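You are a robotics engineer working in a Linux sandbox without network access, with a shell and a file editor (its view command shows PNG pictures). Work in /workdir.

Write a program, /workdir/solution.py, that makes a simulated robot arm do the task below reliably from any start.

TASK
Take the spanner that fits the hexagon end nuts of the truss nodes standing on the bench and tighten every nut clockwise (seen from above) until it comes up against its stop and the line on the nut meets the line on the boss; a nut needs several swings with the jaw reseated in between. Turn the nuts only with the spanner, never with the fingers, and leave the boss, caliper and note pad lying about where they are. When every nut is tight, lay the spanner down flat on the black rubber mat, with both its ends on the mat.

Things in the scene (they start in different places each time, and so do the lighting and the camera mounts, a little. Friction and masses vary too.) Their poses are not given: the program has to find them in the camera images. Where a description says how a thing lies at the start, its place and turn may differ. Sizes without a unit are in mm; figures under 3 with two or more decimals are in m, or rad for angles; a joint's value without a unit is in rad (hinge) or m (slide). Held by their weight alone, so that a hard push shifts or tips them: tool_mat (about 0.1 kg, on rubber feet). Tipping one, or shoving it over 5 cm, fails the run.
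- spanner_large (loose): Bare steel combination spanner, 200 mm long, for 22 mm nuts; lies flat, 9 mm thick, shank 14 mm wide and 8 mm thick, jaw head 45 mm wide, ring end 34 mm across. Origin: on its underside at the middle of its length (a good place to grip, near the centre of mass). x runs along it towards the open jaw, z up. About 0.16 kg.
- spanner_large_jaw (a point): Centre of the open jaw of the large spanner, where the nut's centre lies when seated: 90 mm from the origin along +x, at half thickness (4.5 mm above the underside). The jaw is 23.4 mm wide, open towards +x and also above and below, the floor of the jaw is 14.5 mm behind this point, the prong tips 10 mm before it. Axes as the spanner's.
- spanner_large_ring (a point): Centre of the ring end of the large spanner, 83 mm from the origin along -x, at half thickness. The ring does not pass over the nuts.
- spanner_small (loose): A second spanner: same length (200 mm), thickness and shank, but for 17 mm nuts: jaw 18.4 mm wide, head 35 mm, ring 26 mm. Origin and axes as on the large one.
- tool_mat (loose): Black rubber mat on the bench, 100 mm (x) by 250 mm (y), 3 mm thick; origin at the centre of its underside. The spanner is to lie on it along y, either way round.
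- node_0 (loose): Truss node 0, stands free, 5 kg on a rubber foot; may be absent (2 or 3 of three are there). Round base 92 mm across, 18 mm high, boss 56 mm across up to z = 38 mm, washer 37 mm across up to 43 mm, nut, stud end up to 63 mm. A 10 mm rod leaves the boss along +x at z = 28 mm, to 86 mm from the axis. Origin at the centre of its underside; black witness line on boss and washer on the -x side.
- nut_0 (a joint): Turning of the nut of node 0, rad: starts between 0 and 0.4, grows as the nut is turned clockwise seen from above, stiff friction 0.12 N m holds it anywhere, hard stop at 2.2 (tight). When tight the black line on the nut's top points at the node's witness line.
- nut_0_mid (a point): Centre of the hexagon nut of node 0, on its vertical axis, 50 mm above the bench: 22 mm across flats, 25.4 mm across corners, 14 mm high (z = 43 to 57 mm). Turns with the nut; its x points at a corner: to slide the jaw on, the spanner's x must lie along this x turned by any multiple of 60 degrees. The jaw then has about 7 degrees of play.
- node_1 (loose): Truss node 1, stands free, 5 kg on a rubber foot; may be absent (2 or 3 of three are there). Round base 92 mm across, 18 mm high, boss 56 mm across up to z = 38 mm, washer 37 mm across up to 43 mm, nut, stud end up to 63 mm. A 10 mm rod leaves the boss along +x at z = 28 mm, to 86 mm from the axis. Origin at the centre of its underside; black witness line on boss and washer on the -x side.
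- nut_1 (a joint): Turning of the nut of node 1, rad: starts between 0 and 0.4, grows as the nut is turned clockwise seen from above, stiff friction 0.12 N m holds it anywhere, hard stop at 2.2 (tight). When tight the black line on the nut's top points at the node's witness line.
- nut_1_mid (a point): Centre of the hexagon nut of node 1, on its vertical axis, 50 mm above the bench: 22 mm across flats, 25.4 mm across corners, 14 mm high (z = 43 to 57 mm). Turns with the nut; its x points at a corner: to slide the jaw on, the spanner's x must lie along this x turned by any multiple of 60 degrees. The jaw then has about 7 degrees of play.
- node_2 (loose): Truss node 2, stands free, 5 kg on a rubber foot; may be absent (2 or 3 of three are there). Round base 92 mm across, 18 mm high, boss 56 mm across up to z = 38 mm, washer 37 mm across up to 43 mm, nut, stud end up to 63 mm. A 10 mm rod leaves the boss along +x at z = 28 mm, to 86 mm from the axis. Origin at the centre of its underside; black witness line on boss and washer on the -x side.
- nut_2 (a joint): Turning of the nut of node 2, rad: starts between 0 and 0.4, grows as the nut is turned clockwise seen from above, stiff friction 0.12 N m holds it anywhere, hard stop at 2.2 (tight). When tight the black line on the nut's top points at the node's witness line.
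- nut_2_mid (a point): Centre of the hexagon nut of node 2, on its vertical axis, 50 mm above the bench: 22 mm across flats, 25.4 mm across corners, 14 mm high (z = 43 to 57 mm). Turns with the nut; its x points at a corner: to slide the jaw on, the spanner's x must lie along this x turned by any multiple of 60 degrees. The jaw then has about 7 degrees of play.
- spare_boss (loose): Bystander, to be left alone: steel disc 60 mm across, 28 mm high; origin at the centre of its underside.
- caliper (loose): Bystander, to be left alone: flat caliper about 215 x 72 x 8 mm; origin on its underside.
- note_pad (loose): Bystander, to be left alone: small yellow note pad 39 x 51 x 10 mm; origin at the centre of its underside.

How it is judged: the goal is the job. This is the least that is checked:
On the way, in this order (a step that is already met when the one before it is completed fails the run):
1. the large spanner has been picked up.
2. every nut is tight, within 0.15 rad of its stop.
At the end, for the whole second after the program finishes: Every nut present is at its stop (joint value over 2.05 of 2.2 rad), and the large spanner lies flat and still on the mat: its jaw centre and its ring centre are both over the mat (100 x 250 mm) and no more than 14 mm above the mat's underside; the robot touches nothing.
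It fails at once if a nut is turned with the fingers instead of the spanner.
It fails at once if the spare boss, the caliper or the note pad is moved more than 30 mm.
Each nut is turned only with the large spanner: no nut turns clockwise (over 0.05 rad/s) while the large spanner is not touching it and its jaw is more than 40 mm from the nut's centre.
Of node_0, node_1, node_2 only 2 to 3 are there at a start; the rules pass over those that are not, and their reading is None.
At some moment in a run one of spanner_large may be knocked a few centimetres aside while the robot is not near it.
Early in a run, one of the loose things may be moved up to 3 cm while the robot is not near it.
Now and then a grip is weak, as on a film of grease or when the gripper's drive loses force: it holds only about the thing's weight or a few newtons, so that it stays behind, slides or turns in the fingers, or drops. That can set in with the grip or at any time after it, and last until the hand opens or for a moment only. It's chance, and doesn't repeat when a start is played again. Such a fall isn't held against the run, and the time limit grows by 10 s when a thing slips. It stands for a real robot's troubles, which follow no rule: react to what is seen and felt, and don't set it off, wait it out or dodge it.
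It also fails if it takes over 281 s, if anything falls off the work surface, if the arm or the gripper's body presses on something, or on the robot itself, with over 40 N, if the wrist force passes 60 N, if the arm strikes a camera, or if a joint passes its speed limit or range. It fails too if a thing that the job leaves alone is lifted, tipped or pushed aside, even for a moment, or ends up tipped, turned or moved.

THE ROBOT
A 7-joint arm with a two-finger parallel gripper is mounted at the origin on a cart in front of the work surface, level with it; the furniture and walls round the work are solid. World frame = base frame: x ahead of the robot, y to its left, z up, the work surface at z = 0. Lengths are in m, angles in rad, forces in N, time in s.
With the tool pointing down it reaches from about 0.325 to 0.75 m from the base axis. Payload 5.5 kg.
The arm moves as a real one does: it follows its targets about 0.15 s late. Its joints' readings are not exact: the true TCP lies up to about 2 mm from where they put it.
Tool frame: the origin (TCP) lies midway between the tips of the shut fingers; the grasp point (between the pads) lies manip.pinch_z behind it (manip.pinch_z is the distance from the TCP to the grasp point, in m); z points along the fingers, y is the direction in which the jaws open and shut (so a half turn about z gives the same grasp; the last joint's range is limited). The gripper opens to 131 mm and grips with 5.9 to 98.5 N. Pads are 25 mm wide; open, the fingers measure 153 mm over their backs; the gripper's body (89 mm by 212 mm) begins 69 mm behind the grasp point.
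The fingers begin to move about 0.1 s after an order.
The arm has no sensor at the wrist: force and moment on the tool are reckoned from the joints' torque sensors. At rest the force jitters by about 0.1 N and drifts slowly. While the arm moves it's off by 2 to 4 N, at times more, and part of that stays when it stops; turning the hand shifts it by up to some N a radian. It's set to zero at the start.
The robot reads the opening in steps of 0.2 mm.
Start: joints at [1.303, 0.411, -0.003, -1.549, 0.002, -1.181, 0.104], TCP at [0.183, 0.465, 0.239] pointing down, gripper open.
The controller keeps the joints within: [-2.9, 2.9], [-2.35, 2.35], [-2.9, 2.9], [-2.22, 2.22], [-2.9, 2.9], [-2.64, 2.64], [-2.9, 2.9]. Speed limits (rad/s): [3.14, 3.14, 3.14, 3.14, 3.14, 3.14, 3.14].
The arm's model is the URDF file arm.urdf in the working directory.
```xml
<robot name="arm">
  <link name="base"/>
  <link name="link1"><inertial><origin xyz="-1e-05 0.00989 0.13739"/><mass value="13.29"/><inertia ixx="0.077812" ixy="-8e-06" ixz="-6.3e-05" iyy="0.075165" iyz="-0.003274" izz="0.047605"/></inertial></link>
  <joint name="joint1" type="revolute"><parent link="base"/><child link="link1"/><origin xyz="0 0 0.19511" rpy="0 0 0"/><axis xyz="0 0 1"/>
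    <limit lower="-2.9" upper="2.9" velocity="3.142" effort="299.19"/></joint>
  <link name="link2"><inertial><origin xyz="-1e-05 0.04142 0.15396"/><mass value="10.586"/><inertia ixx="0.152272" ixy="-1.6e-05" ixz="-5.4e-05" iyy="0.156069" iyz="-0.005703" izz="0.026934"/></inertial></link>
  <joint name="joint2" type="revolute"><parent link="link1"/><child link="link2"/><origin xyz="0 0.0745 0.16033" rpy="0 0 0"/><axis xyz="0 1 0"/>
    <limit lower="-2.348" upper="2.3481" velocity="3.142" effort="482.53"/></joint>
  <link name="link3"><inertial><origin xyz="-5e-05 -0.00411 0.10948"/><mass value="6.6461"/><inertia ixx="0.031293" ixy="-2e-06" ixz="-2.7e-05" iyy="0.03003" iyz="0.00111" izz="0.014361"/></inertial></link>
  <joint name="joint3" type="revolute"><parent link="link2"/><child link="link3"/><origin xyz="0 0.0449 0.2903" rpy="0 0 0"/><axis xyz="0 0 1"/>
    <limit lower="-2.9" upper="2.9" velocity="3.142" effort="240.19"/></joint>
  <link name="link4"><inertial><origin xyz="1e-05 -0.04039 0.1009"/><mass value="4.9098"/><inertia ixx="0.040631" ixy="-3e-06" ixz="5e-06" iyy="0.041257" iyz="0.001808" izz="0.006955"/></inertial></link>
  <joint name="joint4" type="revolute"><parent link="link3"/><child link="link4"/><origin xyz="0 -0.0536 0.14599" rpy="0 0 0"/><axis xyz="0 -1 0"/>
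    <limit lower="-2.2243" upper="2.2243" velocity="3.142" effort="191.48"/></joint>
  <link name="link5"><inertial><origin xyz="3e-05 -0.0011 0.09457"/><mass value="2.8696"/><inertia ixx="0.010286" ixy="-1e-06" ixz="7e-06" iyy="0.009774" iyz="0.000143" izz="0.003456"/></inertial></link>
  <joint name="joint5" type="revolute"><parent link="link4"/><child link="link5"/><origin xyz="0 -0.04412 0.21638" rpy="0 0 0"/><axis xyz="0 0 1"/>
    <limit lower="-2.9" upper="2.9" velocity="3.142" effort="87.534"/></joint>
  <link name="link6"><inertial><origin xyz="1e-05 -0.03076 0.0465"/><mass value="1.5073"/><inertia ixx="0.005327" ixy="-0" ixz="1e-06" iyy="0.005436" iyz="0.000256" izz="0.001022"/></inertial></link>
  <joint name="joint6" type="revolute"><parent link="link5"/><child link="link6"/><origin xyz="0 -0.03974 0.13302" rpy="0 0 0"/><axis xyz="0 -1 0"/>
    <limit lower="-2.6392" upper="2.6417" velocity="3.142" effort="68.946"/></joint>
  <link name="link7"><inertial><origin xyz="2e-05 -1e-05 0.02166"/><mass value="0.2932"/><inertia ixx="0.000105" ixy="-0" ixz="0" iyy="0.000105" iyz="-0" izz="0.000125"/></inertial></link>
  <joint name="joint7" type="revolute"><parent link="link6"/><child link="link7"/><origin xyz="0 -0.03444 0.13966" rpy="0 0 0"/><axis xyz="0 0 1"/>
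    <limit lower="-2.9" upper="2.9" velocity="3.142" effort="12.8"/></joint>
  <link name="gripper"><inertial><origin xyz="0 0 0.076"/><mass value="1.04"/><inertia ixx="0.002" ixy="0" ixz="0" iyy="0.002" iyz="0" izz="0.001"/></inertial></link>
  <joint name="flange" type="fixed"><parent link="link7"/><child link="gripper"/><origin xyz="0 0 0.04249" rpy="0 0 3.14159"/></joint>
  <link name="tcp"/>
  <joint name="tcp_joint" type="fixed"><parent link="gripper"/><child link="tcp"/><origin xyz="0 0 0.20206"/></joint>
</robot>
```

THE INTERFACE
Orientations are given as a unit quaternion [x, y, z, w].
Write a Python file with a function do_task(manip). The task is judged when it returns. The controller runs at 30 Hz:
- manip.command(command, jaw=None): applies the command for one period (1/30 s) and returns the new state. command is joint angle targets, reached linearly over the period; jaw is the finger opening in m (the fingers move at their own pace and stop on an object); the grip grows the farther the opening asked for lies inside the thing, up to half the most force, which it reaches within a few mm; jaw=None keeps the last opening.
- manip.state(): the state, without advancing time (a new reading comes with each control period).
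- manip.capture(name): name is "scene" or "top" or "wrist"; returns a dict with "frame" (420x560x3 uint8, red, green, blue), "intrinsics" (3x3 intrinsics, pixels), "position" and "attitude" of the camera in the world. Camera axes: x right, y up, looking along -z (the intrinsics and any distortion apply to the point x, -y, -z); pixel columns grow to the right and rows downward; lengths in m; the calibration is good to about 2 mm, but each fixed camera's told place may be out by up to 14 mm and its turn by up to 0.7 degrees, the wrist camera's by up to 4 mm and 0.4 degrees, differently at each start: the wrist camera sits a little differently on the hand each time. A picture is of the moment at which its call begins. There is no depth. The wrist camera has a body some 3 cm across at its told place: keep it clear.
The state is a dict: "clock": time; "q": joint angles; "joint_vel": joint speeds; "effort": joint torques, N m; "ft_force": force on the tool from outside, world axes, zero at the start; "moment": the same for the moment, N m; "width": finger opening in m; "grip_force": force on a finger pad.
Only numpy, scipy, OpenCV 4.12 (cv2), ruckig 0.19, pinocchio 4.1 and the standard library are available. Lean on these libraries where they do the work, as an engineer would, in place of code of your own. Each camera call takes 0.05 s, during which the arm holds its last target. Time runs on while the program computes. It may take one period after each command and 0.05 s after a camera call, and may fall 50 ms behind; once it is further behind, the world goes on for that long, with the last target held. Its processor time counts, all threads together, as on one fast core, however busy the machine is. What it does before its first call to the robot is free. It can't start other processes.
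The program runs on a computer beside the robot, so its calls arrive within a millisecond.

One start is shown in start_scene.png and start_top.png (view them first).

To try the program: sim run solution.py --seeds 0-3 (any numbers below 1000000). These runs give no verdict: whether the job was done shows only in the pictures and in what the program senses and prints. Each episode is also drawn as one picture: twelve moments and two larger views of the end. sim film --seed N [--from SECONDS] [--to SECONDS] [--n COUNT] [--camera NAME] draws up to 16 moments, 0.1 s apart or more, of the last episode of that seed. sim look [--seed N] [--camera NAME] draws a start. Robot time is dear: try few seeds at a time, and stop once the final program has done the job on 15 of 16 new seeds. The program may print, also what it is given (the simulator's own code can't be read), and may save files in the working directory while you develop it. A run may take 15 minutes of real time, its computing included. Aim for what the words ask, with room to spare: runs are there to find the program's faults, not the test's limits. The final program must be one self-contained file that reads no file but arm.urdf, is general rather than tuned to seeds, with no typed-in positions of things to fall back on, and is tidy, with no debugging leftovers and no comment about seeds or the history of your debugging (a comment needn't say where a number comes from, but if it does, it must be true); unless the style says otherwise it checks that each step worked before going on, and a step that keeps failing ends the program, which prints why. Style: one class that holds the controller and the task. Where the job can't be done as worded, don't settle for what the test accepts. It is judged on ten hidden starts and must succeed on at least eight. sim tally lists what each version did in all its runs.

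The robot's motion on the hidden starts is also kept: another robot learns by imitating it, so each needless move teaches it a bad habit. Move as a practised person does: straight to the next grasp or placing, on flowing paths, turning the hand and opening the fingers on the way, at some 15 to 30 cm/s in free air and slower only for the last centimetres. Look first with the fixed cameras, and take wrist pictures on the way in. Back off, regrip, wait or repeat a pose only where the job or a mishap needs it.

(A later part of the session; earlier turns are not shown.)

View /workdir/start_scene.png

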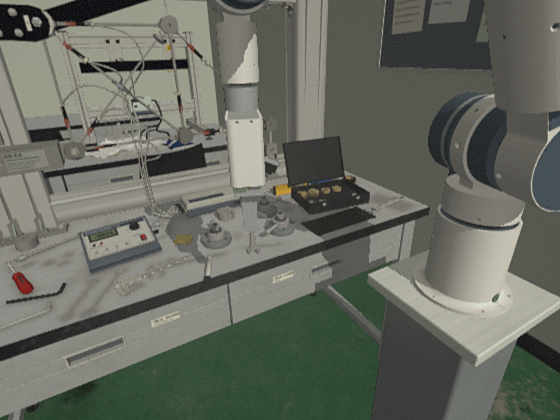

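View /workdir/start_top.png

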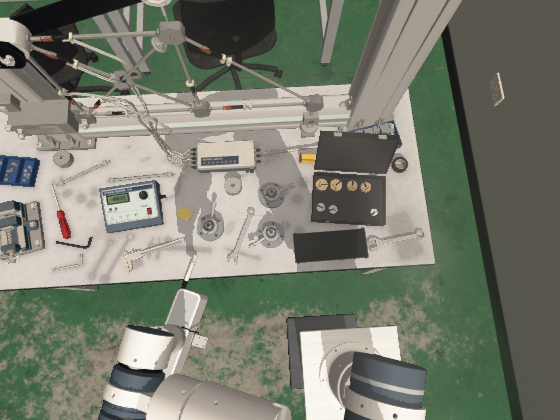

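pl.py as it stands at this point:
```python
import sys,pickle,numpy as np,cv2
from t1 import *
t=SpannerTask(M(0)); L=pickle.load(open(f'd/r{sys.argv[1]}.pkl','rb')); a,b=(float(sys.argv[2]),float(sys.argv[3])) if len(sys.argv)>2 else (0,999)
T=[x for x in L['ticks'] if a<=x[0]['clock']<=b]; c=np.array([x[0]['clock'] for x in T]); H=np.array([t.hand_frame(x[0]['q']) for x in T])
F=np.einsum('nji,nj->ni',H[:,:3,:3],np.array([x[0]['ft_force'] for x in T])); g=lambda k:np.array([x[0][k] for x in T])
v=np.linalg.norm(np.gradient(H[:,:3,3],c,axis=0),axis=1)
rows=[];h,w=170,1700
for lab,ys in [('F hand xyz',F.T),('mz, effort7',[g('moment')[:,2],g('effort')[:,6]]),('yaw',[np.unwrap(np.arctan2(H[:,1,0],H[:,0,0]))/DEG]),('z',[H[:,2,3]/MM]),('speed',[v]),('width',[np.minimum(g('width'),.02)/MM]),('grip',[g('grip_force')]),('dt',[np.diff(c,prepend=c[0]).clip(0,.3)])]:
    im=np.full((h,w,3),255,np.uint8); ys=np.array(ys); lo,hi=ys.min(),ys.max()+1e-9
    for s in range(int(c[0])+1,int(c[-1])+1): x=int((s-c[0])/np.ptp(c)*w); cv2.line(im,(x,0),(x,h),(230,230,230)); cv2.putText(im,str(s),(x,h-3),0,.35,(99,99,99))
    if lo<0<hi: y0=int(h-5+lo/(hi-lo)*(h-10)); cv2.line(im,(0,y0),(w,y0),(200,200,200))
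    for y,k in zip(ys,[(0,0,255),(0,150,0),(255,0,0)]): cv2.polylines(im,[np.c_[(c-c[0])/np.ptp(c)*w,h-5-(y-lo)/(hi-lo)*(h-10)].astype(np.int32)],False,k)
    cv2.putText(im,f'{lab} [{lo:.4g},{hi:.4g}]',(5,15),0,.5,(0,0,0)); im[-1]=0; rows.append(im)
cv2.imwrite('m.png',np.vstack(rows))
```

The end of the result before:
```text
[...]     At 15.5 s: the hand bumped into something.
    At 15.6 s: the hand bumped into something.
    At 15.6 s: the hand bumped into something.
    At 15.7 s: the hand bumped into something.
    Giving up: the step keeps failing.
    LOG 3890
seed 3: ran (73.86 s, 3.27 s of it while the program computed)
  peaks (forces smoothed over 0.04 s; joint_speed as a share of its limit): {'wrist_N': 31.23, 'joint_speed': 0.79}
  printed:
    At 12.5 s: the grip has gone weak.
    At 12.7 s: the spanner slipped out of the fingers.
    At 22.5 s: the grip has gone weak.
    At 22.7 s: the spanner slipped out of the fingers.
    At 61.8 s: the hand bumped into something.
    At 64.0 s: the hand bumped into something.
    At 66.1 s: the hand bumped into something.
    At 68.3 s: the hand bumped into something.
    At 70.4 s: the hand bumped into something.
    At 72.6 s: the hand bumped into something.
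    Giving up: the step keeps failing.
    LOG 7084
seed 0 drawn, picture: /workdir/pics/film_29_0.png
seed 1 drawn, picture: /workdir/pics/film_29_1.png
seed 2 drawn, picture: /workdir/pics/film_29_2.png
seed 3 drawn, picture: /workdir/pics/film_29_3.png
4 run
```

```bash
cd /workdir; for k in 2219 1039 3890; do echo == $k; sed -n '/INJECT/,$p' d/r$k.txt | grep -v -E "INJECT|plan_|fit_nut"| sed 's/array//; s/  */ /g'; done; echo; sed -n '/INJECT/,$p' d/r7084.txt | grep -v -E "INJECT|plan_|fit_nut"| sed 's/array//; s/  */ /g' | awk '$1<35 || $1>58'| head -90
```

View /workdir/pics/film_29_0.png

```text
== 2219
 10.90 recover
 11.07 recover
 11.33 pick_up
 11.97 pic 8 wrist
 12.05 fit_spanner (([464.39, 421.56, 68.9 , 2.7 , 0. ]), 0.26)
 12.08 fit_spanner (([465.79, 378. , 67.16, 6.27, 0. ]), 0.37)
 12.12 fit_spanner (([443.94, 469.53, 69.55, 7.74, 0. ]), 0.19)
 12.15 fit_spanner (([332.81, 392.16, 65.18, 9.39, 0. ]), 0.24)
 12.23 fit_spanner (([449.95, 512.26, 84.74, 12.66, 0. ]), 0.09)
 12.27 fit_spanner (([497.07, 416.58, 83.95, 11.23, 0. ]), 0.29)
 12.30 fit_spanner (([448.73, 429.19, 57.42, 2.37, 0. ]), 0.25)
 12.33 fit_spanner (([618.45, 327.87, 94.45, 6.26, 0. ]), 0.3)
 13.20 pic 9 wrist
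 13.78 fit_spanner (([499.71, 424.3 , 87.57, 10.86, 0. ]), 0.47)
 13.82 fit_spanner (([351.69, 521.55, 157.81, -1.46, 0. ]), 0.42)
 13.85 fit_spanner (([556.25, 444.73, 120.44, 8.07, 0. ]), 0.37)
 13.88 fit_spanner (([416.56, 510.27, 0.69, 6.19, 0. ]), 0.32)
 14.46 fit_spanner (([499.51, 423.89, 85.86, 36.88, 22.13]), 0.65)
 15.26 pic 10 wrist
 15.26 fit_spanner (([500.05, 424.03, 86.16, 34.73, 20.89]), 0.63)
 15.34 read_nut (0, 'left', 122.7, 'witness', -58.2, True)
 16.14 pic 11 wrist
 16.14 fit_spanner (([499.79, 422.27, 86.08, 34.37, 20.89]), 0.74)
 17.06 pic 12 wrist
 17.06 fit_spanner (([28.84, 0.7 , 0.02, -2.68, 0. ]), 0.8)
 17.06 regrip
 17.38 set_down
 20.61 pick_up
 21.44 pic 13 wrist
 21.52 fit_spanner (([430.19, 34.58, 83.52, 14.3 , 0. ]), 0.81)
 22.39 pic 14 wrist
 22.39 fit_spanner (([430.6 , 34.41, 83.59, 16.65, 0. ]), 0.92)
 23.24 recover
 23.51 pick_up
 23.51 pic 15 wrist
 23.59 fit_spanner (([423.61, 35.79, 83.07, 17.25, 0. ]), 0.75)
 24.36 recover
 24.62 pick_up
 24.62 pic 16 wrist
 24.71 fit_spanner (([423.67, 35.98, 82.94, 17.05, 0. ]), 0.81)
 25.24 recover
 25.51 pick_up
 25.51 pic 17 wrist
 25.59 fit_spanner (([423.73, 35.97, 83. , 16.66, 0. ]), 0.83)
== 1039
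 8.35 pic 5 wrist
 8.35 fit_spanner (([ 1.61, -0.67, -0.13, 6.98, 2.83]), 0.22)
 8.35 recover
 8.35 regrip
 8.35 set_down
 8.60 recover
 8.87 pick_up
 9.27 pic 6 wrist
 9.35 fit_spanner (([483.95, 148.91, 50.6 , 5.45, 0. ]), 0.26)
 9.38 fit_spanner (([461.48, 101.75, 51.12, 22.04, 0. ]), 0.32)
 9.42 fit_spanner (([420.45, 82.61, 45.56, 27.13, 0. ]), 0.31)
 9.45 fit_spanner (([500.84, -12.24, 51.36, 7.9 , 0. ]), 0.25)
 9.54 fit_spanner (([449.43, 109.99, 42.02, 13.15, 0. ]), 0.74)
 9.57 read_nut (1, 'left', 118.4, 'witness', -133.0, True)
 10.57 pic 7 wrist
 10.57 fit_spanner (([451.55, 111.07, 42.17, 25.76, 0. ]), 0.85)
 11.62 recover
 11.89 pick_up
 11.89 pic 8 wrist
 11.97 fit_spanner (([452.85, 110.13, 41.74, 26.6 , 0. ]), 0.83)
 12.88 recover
 13.14 pick_up
 13.14 pic 9 wrist
 13.22 fit_spanner (([453.35, 109.69, 41.52, 24.02, 0. ]), 0.81)
 13.93 recover
 14.19 pick_up
 14.19 pic 10 wrist
 14.28 fit_spanner (([454.06, 108.91, 40.96, 8.11, 0. ]), 0.51)
 14.31 fit_spanner (([487.78, 155.94, 44.45, 9.33, 0. ]), 0.34)
 14.34 fit_spanner (([506.11, -3.65, 42.89, 13.03, 0. ]), 0.17)
 14.38 fit_spanner (([413.75, 88.5 , 44.1 , 19.27, 0. ]), 0.3)
 15.18 pic 11 wrist
 15.26 fit_spanner (([454.66, 108.75, 41.1 , 5.57, 0. ]), 0.43)
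 15.29 fit_spanner (([487.18, 155.1 , 44.23, 8.99, 0. ]), 0.3)
 15.32 fit_spanner (([375.41, 52.25, 47.14, 13.26, 0. ]), 0.28)
 15.36 fit_spanner (([545.94, 165.6 , 44.69, 13.52, 0. ]), 0.2)
 15.45 fit_spanner (([454.66, 108.75, 41.1 , 5.57, 0. ]), 0.43)
 15.48 fit_spanner (([493.81, 152.37, 55.8 , 2.29, 0. ]), 0.36)
 15.52 fit_spanner (([460.1 , 189.99, 27.39, 4.63, 0. ]), 0.28)
 15.55 fit_spanner (([476.39, -48.39, 55.38, 12.99, 0. ]), 0.23)
 16.42 pic 12 wrist
 17.05 fit_spanner (([455.29, 108.62, 41.02, 14.17, 0. ]), 0.45)
 17.08 fit_spanner (([ 498.22, 158.94, -122.75, 0.07, 0. ]), 0.38)
 17.12 fit_spanner (([486.36, -55.93, 87.46, 9.34, 0. ]), 0.18)
 17.15 fit_spanner (([379.71, 134.54, 98.23, 10.13, 0. ]), 0.28)
 17.75 fit_spanner (([457.08, 110.67, 41.55, 11.61, -7.89]), 0.52)
 18.52 pic 13 wrist
 18.52 fit_spanner (([455.66, 109.31, 41.51, 9.9 , -5.61]), 0.54)
 19.43 pic 14 wrist
 19.43 fit_spanner (([453.95, 108.01, 41.63, 9.95, -5.61]), 0.59)
 20.32 pic 15 wrist
 20.32 fit_spanner (([-2.53, 0.89, -0.86, 13.86, 0. ]), 0.38)
 20.32 regrip
 20.93 set_down
 23.30 pick_up
 23.30 pic 16 wrist
 23.38 fit_spanner (([426.11, 34.31, 93.15, 17.54, 0. ]), 0.85)
== 3890
 5.84 pic 5 wrist
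 5.84 fit_spanner (([-0.48, -1.12, 1.11, 7.92, 1.43]), 0.22)
 5.84 recover
 5.84 regrip
 5.84 set_down
 6.09 recover
 6.36 pick_up
 6.72 pic 6 wrist
 6.81 fit_spanner (([482.5 , 229.84, 81.49, 4.06, 0. ]), 0.3)
 6.84 fit_spanner (([457.05, 176.26, 81.87, 9.16, 0. ]), 0.31)
 6.88 fit_spanner (([439.67, 283.54, 85. , 12.76, 0. ]), 0.12)
 6.91 fit_spanner (([351.57, 231.08, 88.11, 2.19, 0. ]), 0.27)
 6.99 fit_spanner (([457.25, 249.35, 113.64, 10.8 , 0. ]), 0.73)
 7.03 read_nut (1, 'left', 115.5, 'witness', 80.2, True)
 8.39 pic 7 wrist
 8.39 fit_spanner (([456.47, 248.38, 113.23, 10.22, 0. ]), 0.79)
 9.31 pic 8 wrist
 9.31 fit_spanner (([44.24, -0.36, 0.43, 7.9 , 0. ]), 0.8)
 9.31 regrip
 9.89 set_down
 12.76 pick_up
 13.72 pic 9 wrist
 13.81 fit_spanner (([419.38, -38.75, 88.11, 14.84, 0. ]), 0.88)
 14.68 pic 10 wrist
 14.68 fit_spanner (([419.97, -39.04, 88.12, 15.66, 0. ]), 0.91)
 15.53 recover
 15.56 recover
 15.59 recover

 12.52 recover
 12.68 recover
 12.95 pick_up
 13.58 pic 8 wrist
 13.67 fit_spanner (([511.71, 219.1 , -46.62, 0.61, 0. ]), 0.46)
 13.70 fit_spanner (([463.88, 270.18, -47.68, 8.86, 0. ]), 0.23)
 13.73 fit_spanner (([469.71, 356.52, -36.14, 0.86, 0. ]), 0.26)
 13.77 fit_spanner (([591.2 , 282.97, -41.88, 7.9 , 0. ]), 0.12)
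 13.85 fit_spanner (([511.71, 219.1 , -46.62, 0.61, 0. ]), 0.46)
 13.88 fit_spanner (([602.67, 263.8 , -33.35, 3.79, 0. ]), 0.25)
 13.92 fit_spanner (([463.88, 270.18, -47.68, 8.86, 0. ]), 0.23)
 13.95 fit_spanner (([454.55, 358.22, -63.53, -2.09, 0. ]), 0.26)
 14.82 pic 9 wrist
 15.51 fit_spanner (([512.19, 219.09, -45.98, 21.84, 0. ]), 0.42)
 15.54 fit_spanner (([ 427.15, 175.2 , -182.05, 15.56, 0. ]), 0.33)
 15.57 fit_spanner (([ 662.89, 159.97, -169.75, 0.58, 0. ]), 0.36)
 15.61 fit_spanner (([585.82, 214.83, -60.8 , 1.33, 0. ]), 0.37)
 16.18 fit_spanner (([510.11, 220.53, -46.35, 46.66, 19.31]), 0.67)
 16.98 pic 10 wrist
 16.98 fit_spanner (([511.79, 219.2 , -46.6 , 31.59, 19.83]), 0.69)
 17.06 read_nut False
 17.79 pic 11 wrist
 17.79 fit_spanner (([510.94, 219.86, -46.54, 31.27, 19.83]), 0.84)
 18.71 pic 12 wrist
 18.71 fit_spanner (([-17.31, -0.56, 0.16, 4.42, 0. ]), 0.67)
 18.71 approach
 19.99 pic 13 wrist
 19.99 fit_spanner (([-17.53, 0.33, -0.93, 4.42, -1.85]), 0.63)
 20.11 read_nut False
 20.81 pic 14 wrist
 20.81 fit_spanner (([-17.58, 0.36, -0.91, 4.42, -2.23]), 0.58)
 20.93 read_nut (2, 'left', 114.8, 'witness', -176.0, True)
 21.89 pic 15 wrist
 21.89 read_nut (2, 'left', 115.5, 'witness', -176.0, True)
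 21.98 fit_spanner (([-17.43, 0.04, -0.75, 4.42, -1.44]), 0.59)
 21.98 seat
 22.51 recover
 22.68 recover
 22.94 pick_up
 23.57 pic 16 wrist
 23.66 fit_spanner (([440.91, 329.04, 53.52, 29.09, 0. ]), 0.47)
 23.69 fit_spanner (([467.95, 363. , 50.66, 9.25, 0. ]), 0.33)
 23.73 fit_spanner (([324.98, 371.53, 57.84, 9.15, 0. ]), 0.31)
 23.76 fit_spanner (([445.27, 420.29, 57.33, 5.03, 0. ]), 0.23)
 23.84 fit_spanner (([440.91, 329.04, 53.52, 29.09, 0. ]), 0.47)
 23.88 fit_spanner (([449.09, 374.59, 62.79, 8.92, 0. ]), 0.18)
 23.91 fit_spanner (([495.43, 338.68, 80.05, 4.05, 0. ]), 0.28)
 23.94 fit_spanner (([526.78, 199.45, 28.49, 9.92, 0. ]), 0.23)
 24.81 pic 17 wrist
 25.41 fit_spanner (([445.24, 336.08, 53.73, 16.82, 0. ]), 0.41)
 25.44 fit_spanner (([373.28, 356.45, -89.58, 5.62, 0. ]), 0.33)
 25.48 fit_spanner (([534.9 , 349.09, -79.9 , 9.01, 0. ]), 0.42)
 25.51 fit_spanner (([344.14, 524.85, 158.95, 8.63, 0. ]), 0.45)
 26.07 fit_spanner (([446.01, 336.32, 52.9 , 34.75, 9.09]), 0.81)
 26.74 pic 18 wrist
 26.74 fit_spanner (([445.9 , 336.31, 52.81, 35. , 8.98]), 0.81)
 26.82 read_nut (0, 'left', 114.6, 'witness', -55.1, True)
 27.56 pic 19 wrist
 27.56 fit_spanner (([445.85, 336.36, 52.91, 34.7 , 8.98]), 0.88)
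 28.48 pic 20 wrist
 28.48 fit_spanner (([-0.99, -0.07, 0.04, 5.54, 0. ]), 0.7)
 28.48 approach
 29.73 pic 21 wrist
 29.73 fit_spanner (([-0.77, -0.5 , 0.32, 5.54, 0.96]), 0.67)
 29.84 read_nut (2, 'left', 116.2, 'witness', -176.2, True)
 30.51 pic 22 wrist
 30.51 read_nut (2, 'left', 115.5, 'witness', -176.2, True)
 30.59 fit_spanner (([-0.48, -0.38, 0.27, 5.54, 0.51]), 0.56)
 30.59 seat
 32.92 swing (False, 'lead', 16.2)
 32.92 unseat
 34.79 pic 23 wrist
 34.79 read_nut (2, 'left', 55.7, 'witness', -176.2, True)
 34.88 fit_spanner (([-0.78, -0.6 , 0.42, 5.54, 1.08]), 0.62)
 34.88 seat
 58.11 swing (True, 'lead', 18.0)
 58.11 unseat
 58.91 pic 32 wrist
 58.91 read_nut (1, 'left', -0.1, 'witness', -179.2, True)
 58.99 fit_spanner (([-0.73, -0.29, 0.17, 5.54, 0.79]), 0.74)
 58.99 lay_on_mat
 60.39 pic 33 wrist
 60.48 set_down
 61.81 recover
 61.81 lay_on_mat
 62.54 pic 34 wrist
 62.62 set_down
 63.96 recover
 63.96 lay_on_mat
 64.69 pic 35 wrist
```

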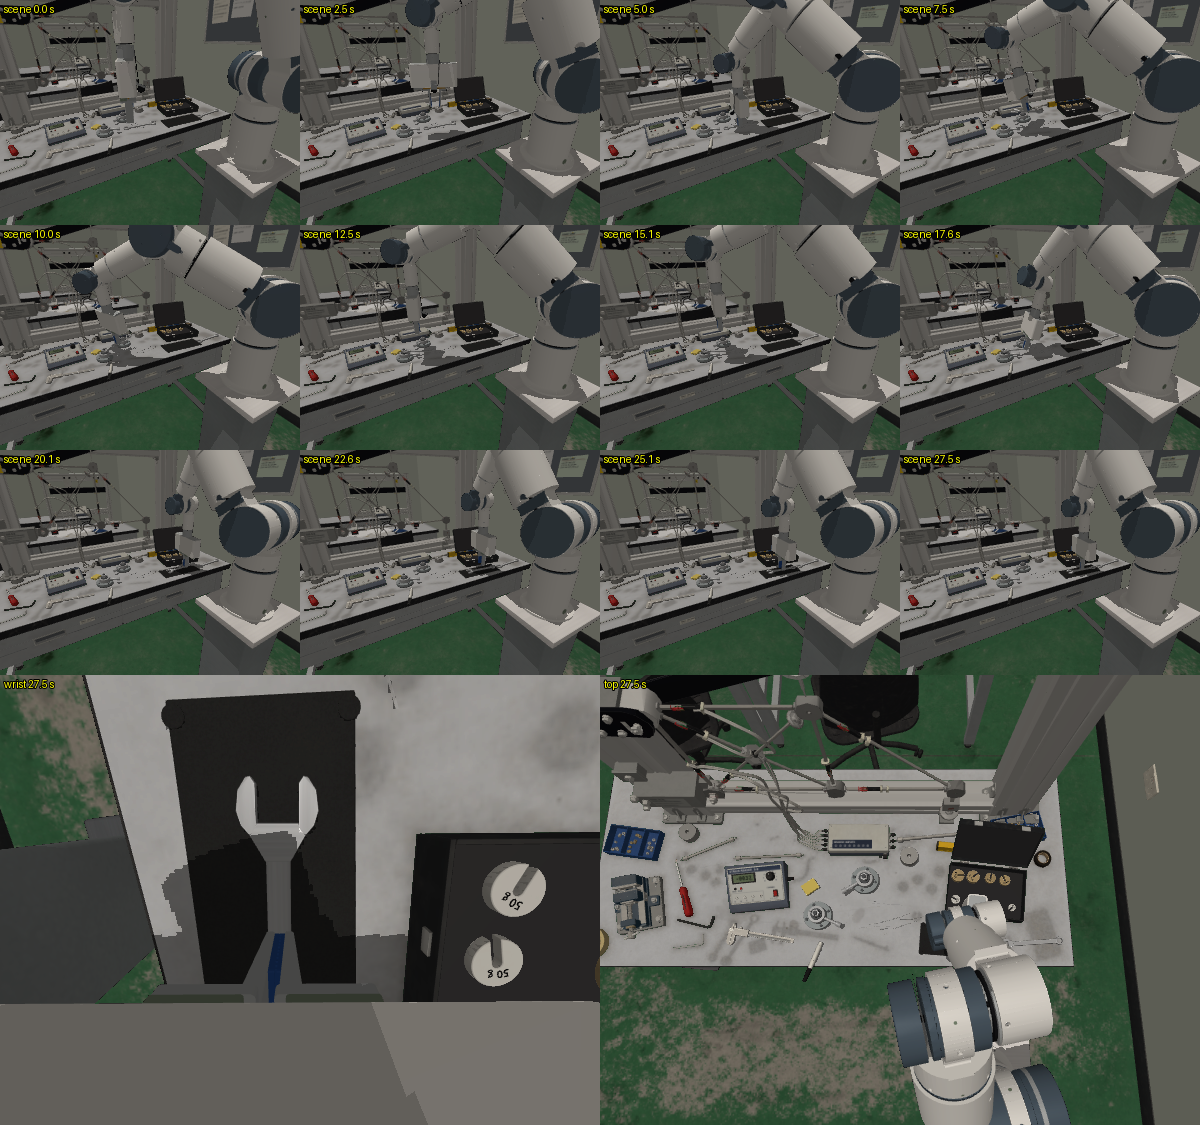

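```bash
cd /workdir; cp d/r1039.pkl old/i1039.pkl; cp d/r2219.pkl old/i2219.pkl; cp d/r3890.pkl old/i3890.pkl;  cp d/r7084.pkl old/i7084.pkl; python - <<'E'
import pickle,cv2,numpy as np
ims=[]
for k,i in (('1039',6),('1039',7),('1039',9),('1039',12),('1039',15),('2219',9),('2219',12),('7084',9),('7084',12),('7084',17),('3890',6),('3890',10)):
    ims.append(pickle.load(open(f'd/r{k}.pkl','rb'))['pics'][i][2]['frame'][:320,:,::-1])
cv2.imwrite('m2.png',np.vstack([np.hstack(ims[i:i+3]) for i in range(0,len(ims),3)]))
E
python pl.py 3890 13 17
```

View /workdir/m2.png

View /workdir/m.png

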